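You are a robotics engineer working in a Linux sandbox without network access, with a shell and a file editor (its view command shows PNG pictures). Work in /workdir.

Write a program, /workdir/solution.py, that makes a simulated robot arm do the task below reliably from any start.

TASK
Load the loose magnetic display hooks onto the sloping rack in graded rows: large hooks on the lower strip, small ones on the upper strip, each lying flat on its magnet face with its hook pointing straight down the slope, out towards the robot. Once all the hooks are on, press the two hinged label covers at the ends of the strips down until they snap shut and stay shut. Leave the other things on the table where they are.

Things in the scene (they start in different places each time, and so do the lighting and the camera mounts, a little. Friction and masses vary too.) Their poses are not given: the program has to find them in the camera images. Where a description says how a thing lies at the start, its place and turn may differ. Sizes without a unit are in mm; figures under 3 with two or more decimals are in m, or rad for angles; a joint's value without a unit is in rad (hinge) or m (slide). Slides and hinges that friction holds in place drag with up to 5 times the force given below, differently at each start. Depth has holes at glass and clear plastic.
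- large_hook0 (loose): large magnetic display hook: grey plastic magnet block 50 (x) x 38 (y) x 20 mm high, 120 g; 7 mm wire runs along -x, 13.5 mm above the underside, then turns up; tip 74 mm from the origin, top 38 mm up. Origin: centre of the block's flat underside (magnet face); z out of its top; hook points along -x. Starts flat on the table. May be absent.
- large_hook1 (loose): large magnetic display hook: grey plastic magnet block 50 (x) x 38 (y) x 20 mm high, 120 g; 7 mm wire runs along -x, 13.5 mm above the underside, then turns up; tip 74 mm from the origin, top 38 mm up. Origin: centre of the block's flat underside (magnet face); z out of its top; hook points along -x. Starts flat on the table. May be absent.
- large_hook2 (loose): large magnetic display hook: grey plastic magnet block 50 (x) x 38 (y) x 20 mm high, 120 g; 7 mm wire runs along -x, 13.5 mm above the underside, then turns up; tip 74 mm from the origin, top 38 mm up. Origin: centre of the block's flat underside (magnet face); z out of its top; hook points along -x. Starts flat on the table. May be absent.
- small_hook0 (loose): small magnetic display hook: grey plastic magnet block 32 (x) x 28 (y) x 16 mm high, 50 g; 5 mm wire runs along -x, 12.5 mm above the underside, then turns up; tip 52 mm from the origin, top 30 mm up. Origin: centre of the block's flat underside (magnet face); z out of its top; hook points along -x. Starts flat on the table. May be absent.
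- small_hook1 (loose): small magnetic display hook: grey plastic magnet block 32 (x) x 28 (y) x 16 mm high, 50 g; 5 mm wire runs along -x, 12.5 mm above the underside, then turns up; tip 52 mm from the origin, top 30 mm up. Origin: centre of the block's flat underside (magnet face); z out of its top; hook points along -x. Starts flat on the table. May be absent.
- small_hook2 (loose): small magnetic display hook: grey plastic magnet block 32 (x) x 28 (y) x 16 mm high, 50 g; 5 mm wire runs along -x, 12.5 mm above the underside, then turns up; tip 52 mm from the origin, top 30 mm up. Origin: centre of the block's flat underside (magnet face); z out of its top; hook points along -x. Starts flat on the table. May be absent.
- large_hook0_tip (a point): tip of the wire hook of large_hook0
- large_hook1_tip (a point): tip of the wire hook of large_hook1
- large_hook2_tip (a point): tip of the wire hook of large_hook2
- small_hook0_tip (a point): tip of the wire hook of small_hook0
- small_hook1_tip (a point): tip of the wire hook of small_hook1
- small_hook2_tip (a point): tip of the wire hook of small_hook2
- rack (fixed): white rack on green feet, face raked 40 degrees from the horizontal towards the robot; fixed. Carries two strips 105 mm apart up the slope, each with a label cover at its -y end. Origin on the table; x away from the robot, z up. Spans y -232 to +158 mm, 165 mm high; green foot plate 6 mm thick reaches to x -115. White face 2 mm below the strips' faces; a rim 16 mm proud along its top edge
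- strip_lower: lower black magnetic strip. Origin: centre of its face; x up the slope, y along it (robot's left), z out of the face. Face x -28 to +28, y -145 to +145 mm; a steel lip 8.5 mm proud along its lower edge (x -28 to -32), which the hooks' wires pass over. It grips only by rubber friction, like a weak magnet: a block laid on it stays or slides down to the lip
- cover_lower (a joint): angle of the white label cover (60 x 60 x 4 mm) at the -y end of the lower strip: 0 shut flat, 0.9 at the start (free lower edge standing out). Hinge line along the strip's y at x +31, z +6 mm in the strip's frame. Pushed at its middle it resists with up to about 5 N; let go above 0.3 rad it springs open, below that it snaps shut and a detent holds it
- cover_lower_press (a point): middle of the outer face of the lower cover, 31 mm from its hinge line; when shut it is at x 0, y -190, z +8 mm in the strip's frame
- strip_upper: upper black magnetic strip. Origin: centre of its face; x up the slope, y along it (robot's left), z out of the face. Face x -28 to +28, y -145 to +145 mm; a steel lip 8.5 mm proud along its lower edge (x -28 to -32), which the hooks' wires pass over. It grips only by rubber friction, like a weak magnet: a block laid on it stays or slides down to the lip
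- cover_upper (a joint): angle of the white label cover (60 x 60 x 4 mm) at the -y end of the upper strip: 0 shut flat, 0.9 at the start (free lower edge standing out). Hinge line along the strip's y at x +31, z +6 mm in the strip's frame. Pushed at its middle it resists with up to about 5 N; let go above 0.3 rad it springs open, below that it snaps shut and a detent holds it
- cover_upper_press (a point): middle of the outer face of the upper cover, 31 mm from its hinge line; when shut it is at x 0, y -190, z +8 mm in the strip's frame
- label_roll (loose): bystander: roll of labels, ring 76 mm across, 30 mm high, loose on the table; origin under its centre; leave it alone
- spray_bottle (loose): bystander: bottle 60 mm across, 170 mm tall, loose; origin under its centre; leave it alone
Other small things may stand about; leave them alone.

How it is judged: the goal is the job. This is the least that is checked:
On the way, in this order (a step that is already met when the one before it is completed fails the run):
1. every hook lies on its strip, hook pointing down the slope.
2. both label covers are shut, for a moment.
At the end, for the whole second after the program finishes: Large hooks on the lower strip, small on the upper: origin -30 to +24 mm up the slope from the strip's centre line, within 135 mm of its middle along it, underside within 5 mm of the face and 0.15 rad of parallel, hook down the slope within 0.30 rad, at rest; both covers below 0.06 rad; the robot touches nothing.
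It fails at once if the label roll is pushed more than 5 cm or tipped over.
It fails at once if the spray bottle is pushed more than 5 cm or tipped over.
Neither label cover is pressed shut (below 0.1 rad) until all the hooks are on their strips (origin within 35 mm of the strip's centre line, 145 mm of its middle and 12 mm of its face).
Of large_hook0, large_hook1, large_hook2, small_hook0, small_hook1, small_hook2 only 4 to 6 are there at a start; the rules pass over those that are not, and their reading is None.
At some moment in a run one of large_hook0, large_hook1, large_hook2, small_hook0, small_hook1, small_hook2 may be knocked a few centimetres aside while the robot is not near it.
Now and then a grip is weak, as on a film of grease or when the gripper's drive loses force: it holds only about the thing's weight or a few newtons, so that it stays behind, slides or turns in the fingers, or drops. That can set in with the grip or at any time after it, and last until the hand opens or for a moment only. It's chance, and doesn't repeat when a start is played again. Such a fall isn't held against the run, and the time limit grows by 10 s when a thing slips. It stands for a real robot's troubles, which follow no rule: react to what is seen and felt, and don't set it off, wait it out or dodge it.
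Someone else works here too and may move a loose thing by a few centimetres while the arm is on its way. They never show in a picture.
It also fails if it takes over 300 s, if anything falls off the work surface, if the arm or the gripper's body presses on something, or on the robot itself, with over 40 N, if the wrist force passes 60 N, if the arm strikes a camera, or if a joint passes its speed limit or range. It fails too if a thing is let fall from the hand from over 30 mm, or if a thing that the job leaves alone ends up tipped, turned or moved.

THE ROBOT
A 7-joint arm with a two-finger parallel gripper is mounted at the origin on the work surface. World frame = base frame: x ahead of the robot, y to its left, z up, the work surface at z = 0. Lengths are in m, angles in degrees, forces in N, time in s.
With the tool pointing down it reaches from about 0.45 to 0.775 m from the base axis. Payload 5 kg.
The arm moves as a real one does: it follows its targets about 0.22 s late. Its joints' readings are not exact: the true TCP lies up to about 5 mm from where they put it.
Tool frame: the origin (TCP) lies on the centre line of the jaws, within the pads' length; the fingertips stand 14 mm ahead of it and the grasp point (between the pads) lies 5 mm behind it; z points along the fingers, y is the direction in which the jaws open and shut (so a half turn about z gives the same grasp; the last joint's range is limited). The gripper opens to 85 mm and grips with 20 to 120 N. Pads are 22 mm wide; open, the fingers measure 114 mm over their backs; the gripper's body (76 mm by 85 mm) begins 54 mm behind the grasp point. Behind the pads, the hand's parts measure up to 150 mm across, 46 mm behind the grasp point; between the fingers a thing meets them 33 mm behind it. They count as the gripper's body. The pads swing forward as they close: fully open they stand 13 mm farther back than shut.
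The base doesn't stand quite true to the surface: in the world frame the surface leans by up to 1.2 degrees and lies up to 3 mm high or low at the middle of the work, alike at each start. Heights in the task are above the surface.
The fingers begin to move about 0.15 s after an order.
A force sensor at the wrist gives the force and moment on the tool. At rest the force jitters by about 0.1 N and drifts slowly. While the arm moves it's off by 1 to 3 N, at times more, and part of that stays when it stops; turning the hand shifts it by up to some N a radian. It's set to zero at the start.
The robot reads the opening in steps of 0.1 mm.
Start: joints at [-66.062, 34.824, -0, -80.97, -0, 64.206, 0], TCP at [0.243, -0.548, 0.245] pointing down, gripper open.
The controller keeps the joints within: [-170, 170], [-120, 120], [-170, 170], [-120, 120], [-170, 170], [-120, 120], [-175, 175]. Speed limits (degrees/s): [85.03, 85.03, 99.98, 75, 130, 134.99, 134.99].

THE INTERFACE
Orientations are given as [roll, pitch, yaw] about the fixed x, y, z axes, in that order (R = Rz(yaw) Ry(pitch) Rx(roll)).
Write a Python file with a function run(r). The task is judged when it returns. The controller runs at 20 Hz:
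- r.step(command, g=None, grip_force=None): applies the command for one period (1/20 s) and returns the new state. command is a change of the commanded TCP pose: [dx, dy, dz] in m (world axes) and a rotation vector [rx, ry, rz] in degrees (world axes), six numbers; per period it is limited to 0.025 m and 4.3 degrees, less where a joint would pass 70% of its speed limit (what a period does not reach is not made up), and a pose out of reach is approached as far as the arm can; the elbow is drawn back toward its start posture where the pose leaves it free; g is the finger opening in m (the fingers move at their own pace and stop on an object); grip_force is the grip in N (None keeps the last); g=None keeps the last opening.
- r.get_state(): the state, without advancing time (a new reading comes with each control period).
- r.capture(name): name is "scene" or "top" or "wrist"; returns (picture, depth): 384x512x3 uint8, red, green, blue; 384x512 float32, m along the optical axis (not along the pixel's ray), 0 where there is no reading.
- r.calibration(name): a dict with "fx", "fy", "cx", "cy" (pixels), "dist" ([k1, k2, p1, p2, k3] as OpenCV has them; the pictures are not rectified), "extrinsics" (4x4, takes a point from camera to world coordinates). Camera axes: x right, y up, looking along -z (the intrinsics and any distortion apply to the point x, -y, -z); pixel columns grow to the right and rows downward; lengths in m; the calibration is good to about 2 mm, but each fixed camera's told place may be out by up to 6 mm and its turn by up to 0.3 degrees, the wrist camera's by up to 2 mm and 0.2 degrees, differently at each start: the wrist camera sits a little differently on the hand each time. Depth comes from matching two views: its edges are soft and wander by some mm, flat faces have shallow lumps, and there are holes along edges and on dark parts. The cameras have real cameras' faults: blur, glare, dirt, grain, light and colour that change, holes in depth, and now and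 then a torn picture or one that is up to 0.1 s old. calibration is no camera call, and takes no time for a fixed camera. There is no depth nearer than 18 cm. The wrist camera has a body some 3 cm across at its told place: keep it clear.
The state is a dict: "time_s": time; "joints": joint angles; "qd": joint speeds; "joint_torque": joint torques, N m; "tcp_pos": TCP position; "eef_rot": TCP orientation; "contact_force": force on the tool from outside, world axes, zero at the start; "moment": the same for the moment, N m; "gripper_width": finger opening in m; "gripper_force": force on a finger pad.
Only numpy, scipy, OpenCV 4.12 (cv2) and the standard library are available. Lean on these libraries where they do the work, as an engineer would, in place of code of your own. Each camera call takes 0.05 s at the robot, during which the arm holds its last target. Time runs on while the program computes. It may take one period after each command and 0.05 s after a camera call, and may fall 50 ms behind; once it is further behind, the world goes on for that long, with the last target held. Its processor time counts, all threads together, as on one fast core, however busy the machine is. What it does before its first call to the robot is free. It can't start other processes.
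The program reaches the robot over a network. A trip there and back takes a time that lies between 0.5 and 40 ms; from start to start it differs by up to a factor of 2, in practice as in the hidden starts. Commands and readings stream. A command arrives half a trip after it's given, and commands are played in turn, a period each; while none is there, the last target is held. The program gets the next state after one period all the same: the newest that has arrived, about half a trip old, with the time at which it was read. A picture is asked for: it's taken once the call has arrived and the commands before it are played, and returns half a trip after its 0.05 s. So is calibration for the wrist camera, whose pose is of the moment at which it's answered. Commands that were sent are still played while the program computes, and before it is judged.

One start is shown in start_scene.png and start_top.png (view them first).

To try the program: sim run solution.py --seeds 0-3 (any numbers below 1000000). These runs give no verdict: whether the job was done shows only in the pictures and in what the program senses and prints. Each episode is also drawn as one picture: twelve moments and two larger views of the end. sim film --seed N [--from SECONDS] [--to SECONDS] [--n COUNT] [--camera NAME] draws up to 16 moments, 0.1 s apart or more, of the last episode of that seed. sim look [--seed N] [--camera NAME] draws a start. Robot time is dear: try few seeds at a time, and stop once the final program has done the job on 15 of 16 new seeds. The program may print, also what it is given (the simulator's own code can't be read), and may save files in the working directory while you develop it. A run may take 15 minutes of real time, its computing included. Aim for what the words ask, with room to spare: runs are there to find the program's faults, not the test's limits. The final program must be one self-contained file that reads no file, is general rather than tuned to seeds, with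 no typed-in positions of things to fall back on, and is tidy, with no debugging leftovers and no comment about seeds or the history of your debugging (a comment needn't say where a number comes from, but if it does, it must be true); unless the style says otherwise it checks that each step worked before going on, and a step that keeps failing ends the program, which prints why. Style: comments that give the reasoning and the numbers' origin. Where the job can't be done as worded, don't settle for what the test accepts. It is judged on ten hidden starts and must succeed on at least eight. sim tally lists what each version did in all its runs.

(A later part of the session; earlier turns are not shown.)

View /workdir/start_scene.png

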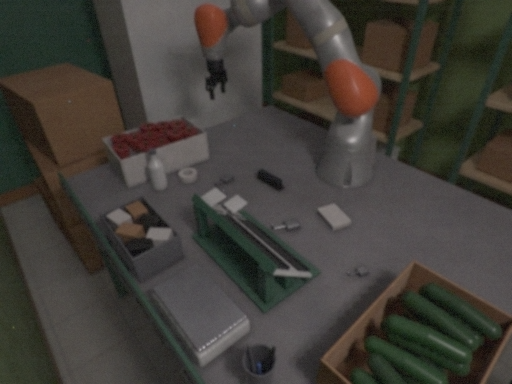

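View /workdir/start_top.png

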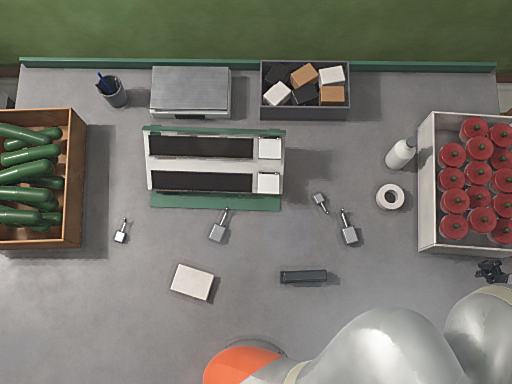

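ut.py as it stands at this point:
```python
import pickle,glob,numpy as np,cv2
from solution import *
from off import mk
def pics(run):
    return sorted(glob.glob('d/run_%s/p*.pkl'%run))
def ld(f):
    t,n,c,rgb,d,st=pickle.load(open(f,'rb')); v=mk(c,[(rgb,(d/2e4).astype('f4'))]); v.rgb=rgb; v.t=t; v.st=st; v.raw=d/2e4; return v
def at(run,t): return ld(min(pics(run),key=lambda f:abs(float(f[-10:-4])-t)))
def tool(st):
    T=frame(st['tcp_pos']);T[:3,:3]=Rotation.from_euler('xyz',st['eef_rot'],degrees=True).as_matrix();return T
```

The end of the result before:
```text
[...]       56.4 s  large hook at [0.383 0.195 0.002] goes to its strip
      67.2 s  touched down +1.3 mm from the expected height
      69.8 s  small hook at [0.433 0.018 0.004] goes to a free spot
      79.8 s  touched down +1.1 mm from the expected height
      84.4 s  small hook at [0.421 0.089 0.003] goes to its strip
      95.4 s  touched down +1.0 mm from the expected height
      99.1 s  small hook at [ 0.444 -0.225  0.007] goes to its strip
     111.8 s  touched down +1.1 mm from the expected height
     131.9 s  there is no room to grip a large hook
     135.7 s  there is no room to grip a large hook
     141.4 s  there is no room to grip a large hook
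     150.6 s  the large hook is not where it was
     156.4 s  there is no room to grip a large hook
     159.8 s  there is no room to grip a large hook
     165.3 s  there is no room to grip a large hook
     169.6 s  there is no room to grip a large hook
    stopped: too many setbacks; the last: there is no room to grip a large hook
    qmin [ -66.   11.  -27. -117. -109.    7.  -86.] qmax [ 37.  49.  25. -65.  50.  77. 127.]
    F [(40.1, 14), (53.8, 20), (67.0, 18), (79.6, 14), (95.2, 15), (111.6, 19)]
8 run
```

```bash
cd /workdir; cat > v7.py <<'E'
from ut import *
import sys
L=[a.split(':') for a in sys.argv[1:]]
out=[]
for run,t in L:
    v=at(run,float(t));I=v.rgb[:,:,::-1].copy();I=np.clip(I*(120/I.mean()),0,255).astype('u1');cv2.putText(I,'%s %.1f'%(run[-4:],v.t),(5,20),0,.6,(0,255,255),2);I[v.too_near&(v.raw>=0),0]//=2;out.append(I)
while len(out)%3: out.append(out[0]*0)
cv2.imwrite('a.png',np.vstack([np.hstack(out[i:i+3]) for i in range(0,len(out),3)]))
E
python3 v7.py 22907256:56.5 22907256:87 22907256:3.5 22933298:46.5 22933298:53 22933298:12 23022515:131 23022515:135 23022515:150;  ls d/run_22933298 d/run_23022515 | tr '\n' ' '
```

View /workdir/a.png

```text
d/run_22933298: log.pkl p0000.0.pkl p0002.6.pkl p0003.9.pkl p0004.6.pkl p0007.1.pkl p0009.6.pkl p0012.4.pkl p0016.5.pkl p0018.2.pkl p0024.1.pkl p0031.8.pkl p0033.7.pkl p0038.8.pkl p0047.0.pkl p0050.6.pkl p0054.2.pkl p0059.6.pkl p0063.0.pkl p0068.1.pkl p0071.6.pkl p0076.7.pkl p0080.5.pkl p0085.7.pkl p0089.2.pkl p0094.3.pkl p0097.9.pkl p0103.0.pkl p0106.5.pkl p0111.8.pkl p0115.2.pkl  d/run_23022515: log.pkl p0000.0.pkl p0002.6.pkl p0003.9.pkl p0004.5.pkl p0007.2.pkl p0010.5.pkl p0013.2.pkl p0016.2.pkl p0017.6.pkl p0025.2.pkl p0028.7.pkl p0030.3.pkl p0036.0.pkl p0044.3.pkl p0045.9.pkl p0050.4.pkl p0056.4.pkl p0057.7.pkl p0062.7.pkl p0069.8.pkl p0071.3.pkl p0076.2.pkl p0084.4.pkl p0085.9.pkl p0090.8.pkl p0099.1.pkl p0101.5.pkl p0107.2.pkl p0115.5.pkl p0118.2.pkl p0121.6.pkl p0124.8.pkl p0128.5.pkl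 p0131.9.pkl p0135.7.pkl p0139.0.pkl p0141.4.pkl p0145.4.pkl p0150.6.pkl p0156.4.pkl p0159.8.pkl p0162.9.pkl p0165.3.pkl p0169.6.pkl
```

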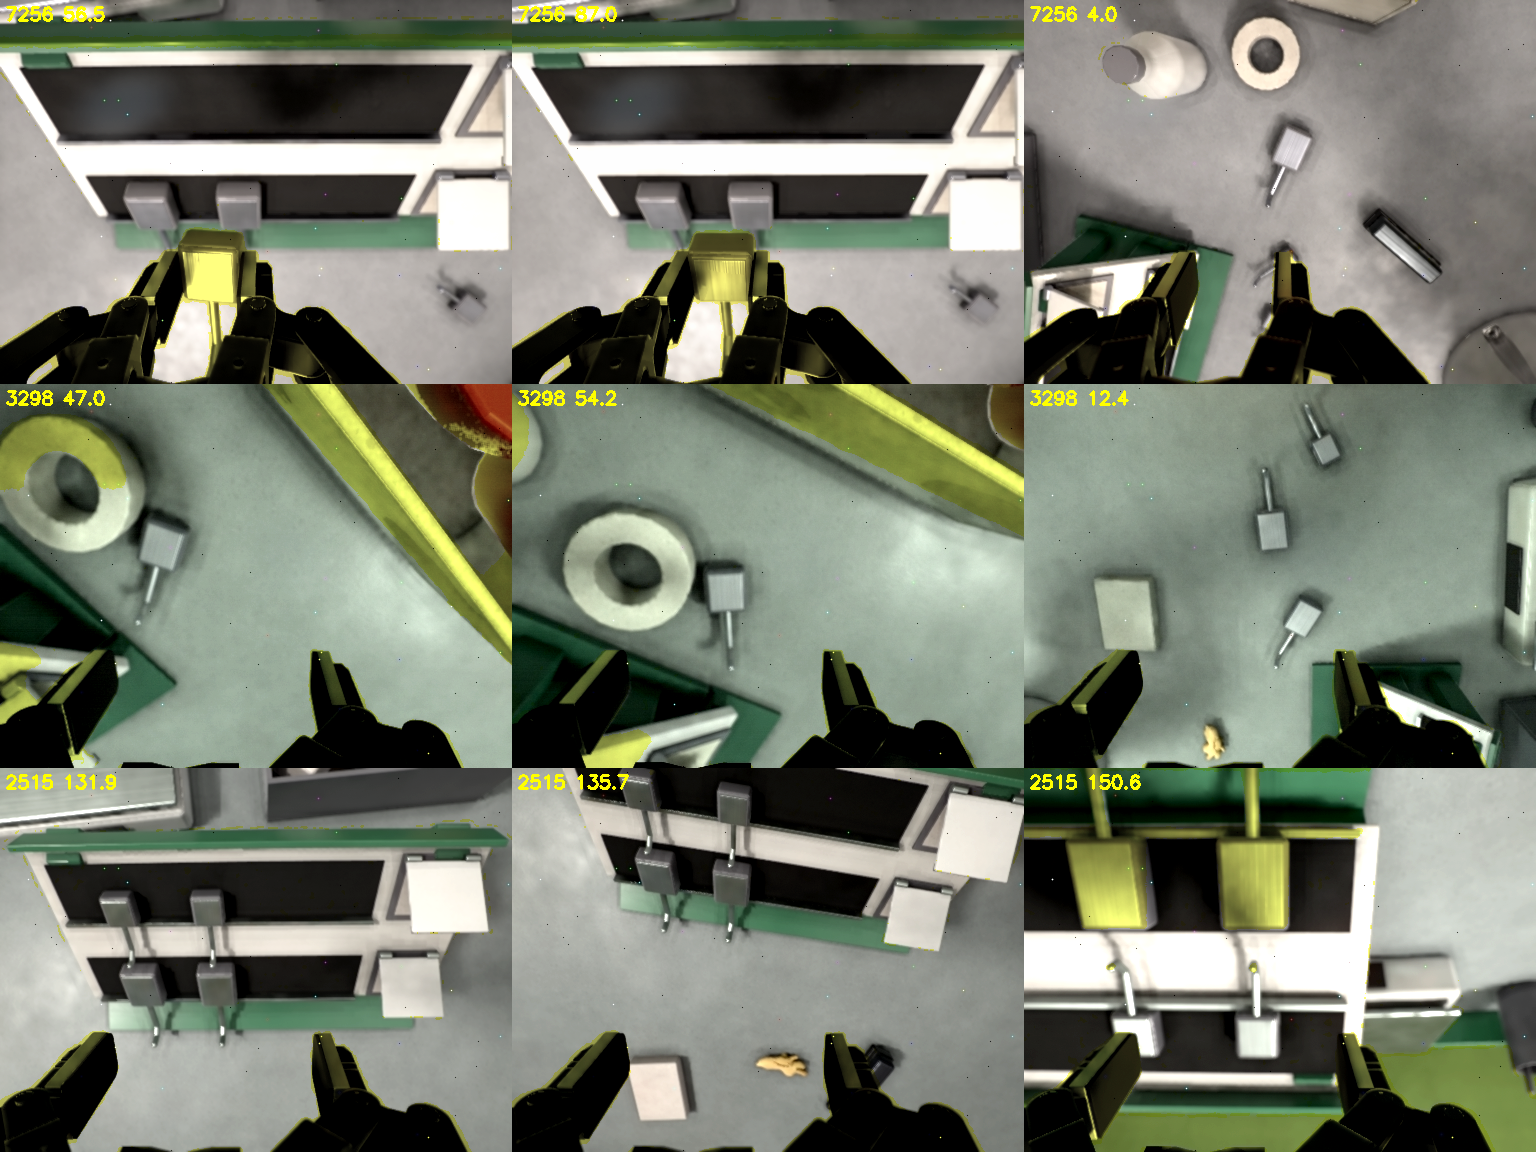

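```bash
cd /workdir; cat > v8.py <<'E'
from ut import *
import sys
run=sys.argv[1]
top=ld(pics(run)[0]);pts=top.cloud[top.valid][::11].astype(float)
table=frame_on(*fit_plane(pts,UP,np.zeros(3),(.03,.015,.008,.005)))
R=exact_rack(ld(pics(run)[4]),rough_rack(top,table))
J=Job.__new__(Job);J.rack=R
for f in pics(run)[1:]:
    if not float(sys.argv[2])<=float(f[-10:-4])<=float(sys.argv[3]): continue
    v=ld(f);pts=v.cloud[v.valid][::23].astype(float)
    J.table=frame_on(*fit_plane(pts,table[:3,2],table[:3,3],(.015,.005,.002)))
    print(v.t)
    for h in find_hooks(v,J.height_of,(0,90,-90,180)):
        T=np.linalg.inv(J.strip(h.kind))@h.T
        print('    ',h.kind.name,h.rest,h.pos.round(3),'m%.2f'%h.misfit,(T[:3,3]*1e3).round(1),'tilt %.1f yaw %.1f'%(angle_between(T[:3,2],UP),azimuth(T[:3,0])),J.seated(h))
E
python3 v8.py 23022515 5 140
```

```text
7.175
     large 0 [0.421 0.11  0.004] m0.02 [-166.8   39.4   68.3] tilt 40.6 yaw -114.8 False
     small 0 [0.438 0.018 0.005] m0.09 [-251.2  -50.3   51.7] tilt 39.4 yaw -149.9 False
     small 0 [ 0.444 -0.224  0.007] m0.01 [-226.3 -289.9   33. ] tilt 39.3 yaw 39.8 False
10.4583
     large 0 [0.486 0.415 0.003] m0.02 [-142.7  349.6   46.7] tilt 39.9 yaw -152.7 False
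     large 0 [0.42  0.115 0.003] m0.04 [-168.5   44.6   68.8] tilt 39.9 yaw -114.7 False
     small 0 [0.437 0.023 0.003] m0.12 [-253.6  -45.8   51.9] tilt 41.1 yaw -157.4 False
13.1917
     large 0 [0.421 0.109 0.004] m0.01 [-166.8   38.3   68.2] tilt 40.3 yaw -113.4 False
     large 0 [ 0.444 -0.118  0.006] m0.05 [-130.2 -184.9   39.4] tilt 39.3 yaw -113.2 False
     small 0 [ 0.444 -0.222  0.007] m0.08 [-226.5 -288.7   33.2] tilt 41.0 yaw 42.6 False
     small 0 [0.438 0.016 0.005] m0.06 [-251.3  -51.8   51.7] tilt 39.6 yaw -149.3 False
16.25
     large 0 [ 0.438 -0.122  0.005] m0.00 [-135.  -189.4   42.2] tilt 40.1 yaw -112.9 False
17.65
25.2167
     large 0 [ 0.444 -0.121  0.006] m0.00 [-130.4 -188.1   39.6] tilt 40.6 yaw -111.7 False
     large 0 [0.421 0.107 0.003] m0.03 [-167.5   36.4   67.9] tilt 39.7 yaw -113.3 False
     small 0 [ 0.444 -0.225  0.007] m0.02 [-226.6 -291.    33.6] tilt 40.6 yaw 40.4 False
     small 0 [0.437 0.015 0.004] m0.07 [-252.2  -52.9   52. ] tilt 40.8 yaw -149.4 False
28.6583
     large 0 [ 0.439 -0.122  0.005] m0.01 [-134.5 -189.6   41.8] tilt 40.2 yaw -112.2 False
30.2583
35.975
     small 0 [0.438 0.018 0.004] m0.10 [-251.3  -50.3   51.6] tilt 40.3 yaw -148.3 False
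44.2833
     large 0 [0.417 0.11  0.003] m0.00 [-170.5   38.8   71.1] tilt 40.1 yaw -114.8 False
     small 0 [0.433 0.018 0.004] m0.00 [-255.4  -50.3   54.4] tilt 40.0 yaw -151.9 False
45.8833
     large 0 [0.42  0.115 0.003] m0.12 [-168.4   44.3   69. ] tilt 40.7 yaw -114.5 False
50.4
56.4083
     large 0 [0.384 0.194 0.003] m0.01 [-202.4  118.8   97.6] tilt 39.8 yaw -63.5 False
57.7083
62.675
     large 0 [0.594 0.138 0.06 ] m0.00 [-2.5 85.7  0.7] tilt 0.1 yaw 0.1 True
     small 0 [0.438 0.018 0.005] m0.10 [-251.5  -50.1   51.8] tilt 40.3 yaw -148.7 False
69.75
     small 0 [0.438 0.019 0.005] m0.01 [-252.   -49.2   52.2] tilt 40.4 yaw -150.8 False
71.2833
     small 0 [0.438 0.019 0.004] m0.07 [-252.1  -49.2   51.9] tilt 39.9 yaw -151.2 False
76.1917
     large 0 [0.578 0.064 0.054] m0.21 [-12.5  10.4   1.7] tilt 0.9 yaw 1.4 True
84.3583
     small 0 [0.421 0.083 0.003] m0.00 [-270.3   12.9   66.4] tilt 40.2 yaw -76.0 False
85.8917
     small 0 [0.42  0.085 0.003] m0.07 [-271.    14.9   66.9] tilt 40.6 yaw -75.2 False
90.8
     large 0 [0.595 0.137 0.06 ] m0.09 [-2.  84.7  0.2] tilt 1.7 yaw 0.7 True
99.1333
     small 0 [ 0.444 -0.223  0.006] m0.01 [-227.3 -289.4   32.4] tilt 40.6 yaw 40.3 False
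101.4833
     small 0 [ 0.442 -0.224  0.005] m0.08 [-228.8 -290.9   33.5] tilt 39.2 yaw 39.8 False
107.2
     large 0 [0.594 0.137 0.059] m0.09 [-2.6 84.8  0.3] tilt 1.3 yaw 1.1 True
     small 0 [0.666 0.131 0.121] m0.02 [-12.5  85.6  -0. ] tilt 1.4 yaw -0.5 True
115.475
     large 0 [0.594 0.143 0.059] m0.05 [-3.4 90.2  0.8] tilt 0.4 yaw 1.3 True
118.175
     large 0 [0.479 0.448 0.002] m0.02 [-150.8  382.2   52.6] tilt 41.0 yaw -134.3 False
     large 0 [0.595 0.142 0.059] m0.05 [-2.6 89.9 -0.3] tilt 1.8 yaw 2.5 True
     small 0 [0.666 0.134 0.121] m0.06 [-12.4  88.9   0. ] tilt 1.1 yaw 0.8 True
121.5667
     large 0 [0.586 0.058 0.059] m0.08 [-2.9  5.1  0.2] tilt 1.0 yaw 0.4 True
     large 0 [0.591 0.137 0.056] m0.15 [-7.3 84.2  0. ] tilt 1.3 yaw 0.2 True
124.8333
128.525
131.8583
     large 0 [0.595 0.138 0.06 ] m0.05 [-1.9 85.2  0.3] tilt 0.8 yaw -0.4 True
     large 0 [0.586 0.059 0.06 ] m0.01 [-1.6  5.9  0.5] tilt 0.4 yaw 0.4 True
     small 0 [0.666 0.13  0.121] m0.08 [-12.7  85.4   0.5] tilt 2.0 yaw -0.2 True
     small 0 [0.659 0.052 0.122] m0.04 [-11.    6.6   0.5] tilt 1.5 yaw 0.3 True
135.6833
     large 0 [0.588 0.059 0.06 ] m0.05 [-0.5  5.8 -0.1] tilt 0.6 yaw 0.5 True
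     large 0 [0.595 0.138 0.059] m0.05 [-2.4 85.2 -0.4] tilt 0.6 yaw 0.4 True
     small 0 [0.666 0.131 0.121] m0.11 [-12.   85.7   0. ] tilt 2.3 yaw -0.1 True
     small 0 [0.659 0.052 0.122] m0.15 [-11.2   6.5   0.2] tilt 2.0 yaw -1.0 True
139.0333
     large 0 [0.595 0.138 0.06 ] m0.04 [-2.1 85.6  0.3] tilt 1.1 yaw 1.0 True
     large 0 [0.587 0.059 0.06 ] m0.14 [-0.9  5.9  0.1] tilt 4.0 yaw -179.5 False
     small 0 [0.655 0.052 0.119] m0.16 [-15.8   6.3  -0.1] tilt 3.0 yaw -0.0 True
```

```bash
cd /workdir; cat > v9.py <<'E'
from ut import *
import sys
def build(run,t1):
    P=pics(run);top=ld(P[0]);pts=top.cloud[top.valid][::11].astype(float)
    J=Job.__new__(Job);J.table=frame_on(*fit_plane(pts,UP,np.zeros(3),(.03,.015,.008,.005)))
    J.rack=exact_rack(ld(P[4]),rough_rack(top,J.table));J.map=HeightMap(top,J.table)
    J.hooks=[];J.decoys=[];J.count={k:0 for k in KINDS};J.rests=(0,);J.load=np.zeros((0,3))
    class W: pass
    J.wrist=W()
    for f in P[1:]:
        v=ld(f)
        if v.t>t1: break
        if v.st['gripper_width']<.08: continue
        J.wrist.view=lambda **k:v;J.look()
    return J
def show(J):
    o=[]
    for M in (J.map.fine,J.map.tall):
        z=cv2.applyColorMap(np.clip(M/.2*255,0,255).astype('u1'),cv2.COLORMAP_TURBO);z[M<-.5]=0;o.append(z[::-1,::-1][100:480,50:750])
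    return np.hstack(o)
if __name__=='__main__':
    A=build('23022515',132);B=build('22933298',48)
    cv2.imwrite('b.png',np.vstack([show(A),show(B)]))
    for J in (A,B):
      for h in J.hooks:
        if not J.seated(h):
            print(h.kind.name,h.pos,azimuth(h.T[:3,0]))
            for flip in (0,180):
                for lean in (-30,-20,-10,0,10,20,30):
                    T=h.T@tool_in_hook(h.kind,lean,flip);p=apply(T,hand_points(.05));d=J.map.padded[J.map.cells(p)]-p[:,2]
                    print('  ',flip,lean,reachable(T),d.max().round(3),hand_points(.05)[d.argmax()].round(3))
E
python3 v9.py; python3 v7.py 23022515:118.2 23022515:10.5 23022515:121.6
```

View /workdir/b.png

View /workdir/a.png

```text
large [0.47937461 0.44839509 0.002303  ] -148.20683139258009
   0 -30 False 0.094 [-0.01   0.047 -0.022]
   0 -20 False 0.092 [-0.01   0.047 -0.022]
   0 -10 False 0.09 [-0.01   0.047 -0.022]
   0 0 False 0.09 [-0.01   0.047 -0.022]
   0 10 False 0.081 [-0.01   0.047 -0.022]
   0 20 False 0.07 [ 0.015  0.07  -0.045]
   0 30 False 0.068 [ 0.     0.07  -0.045]
   180 -30 True 0.068 [ 0.    -0.07  -0.045]
   180 -20 True 0.07 [-0.015 -0.07  -0.045]
   180 -10 True 0.081 [ 0.01  -0.047 -0.022]
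   180 0 True 0.09 [ 0.01  -0.047 -0.022]
   180 10 True 0.09 [ 0.01  -0.047 -0.022]
   180 20 True 0.092 [ 0.01  -0.047 -0.022]
   180 30 False 0.094 [ 0.01  -0.047 -0.022]
small [0.55217533 0.3941707  0.00166505] -71.91860239934923
   0 -30 True 0.0 [-0.055  0.    -0.14 ]
   0 -20 True -0.023 [ 0.     0.07  -0.045]
   0 -10 True -0.021 [-0.015  0.07  -0.045]
   0 0 True -0.022 [-0.015  0.07  -0.045]
   0 10 True -0.026 [-0.015  0.07  -0.045]
   0 20 True -0.032 [ 0.015  0.07  -0.045]
   0 30 True -0.027 [ 0.015  0.07  -0.045]
   180 -30 True -0.027 [-0.015 -0.07  -0.045]
   180 -20 True -0.032 [-0.015 -0.07  -0.045]
   180 -10 True -0.026 [ 0.015 -0.07  -0.045]
   180 0 True -0.016 [ 0.101  0.036 -0.11 ]
   180 10 True 0.006 [ 0.101  0.021 -0.11 ]
   180 20 True 0.025 [ 0.101  0.006 -0.11 ]
   180 30 True 0.041 [ 0.086  0.006 -0.11 ]
large [0.49109631 0.18574126 0.00168725] 50.896703822984584
   0 -30 False -0.016 [-0.038  0.009 -0.059]
   0 -20 True -0.037 [-0.015  0.018 -0.045]
   0 -10 True -0.038 [-0.01   0.037 -0.022]
   0 0 True -0.039 [ 0.01   0.037 -0.022]
   0 10 True -0.038 [ 0.01   0.037 -0.022]
   0 20 True -0.037 [ 0.015 -0.018 -0.045]
   0 30 True -0.034 [ 0.01   0.047 -0.022]
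   180 -30 True -0.034 [-0.01  -0.047 -0.022]
   180 -20 True -0.037 [-0.015  0.018 -0.045]
   180 -10 True -0.038 [-0.01  -0.037 -0.022]
   180 0 True -0.039 [-0.01  -0.037 -0.022]
   180 10 True -0.038 [ 0.01  -0.037 -0.022]
   180 20 True -0.037 [ 0.015 -0.018 -0.045]
   180 30 False -0.016 [ 0.038 -0.009 -0.059]
small [ 0.5124195  -0.36958288  0.0053398 ] -68.24508909782013
   0 -30 True 0.063 [-0.015 -0.07  -0.045]
   0 -20 True 0.047 [-0.015 -0.07  -0.045]
   0 -10 True 0.01 [-0.038 -0.043 -0.059]
   0 0 True -0.008 [ 0.01  -0.047 -0.022]
   0 10 True 0.009 [ 0.101  0.036 -0.11 ]
   0 20 True 0.035 [ 0.101  0.036 -0.11 ]
   0 30 True 0.06 [ 0.101  0.006 -0.11 ]
   180 -30 True 0.003 [-0.055  0.    -0.14 ]
   180 -20 True -0.006 [-0.01   0.047 -0.022]
   180 -10 True -0.008 [-0.01   0.047 -0.022]
   180 0 True -0.008 [-0.01   0.047 -0.022]
   180 10 True 0.01 [ 0.038  0.043 -0.059]
   180 20 True 0.047 [ 0.015  0.07  -0.045]
   180 30 True 0.063 [ 0.015  0.07  -0.045]
```

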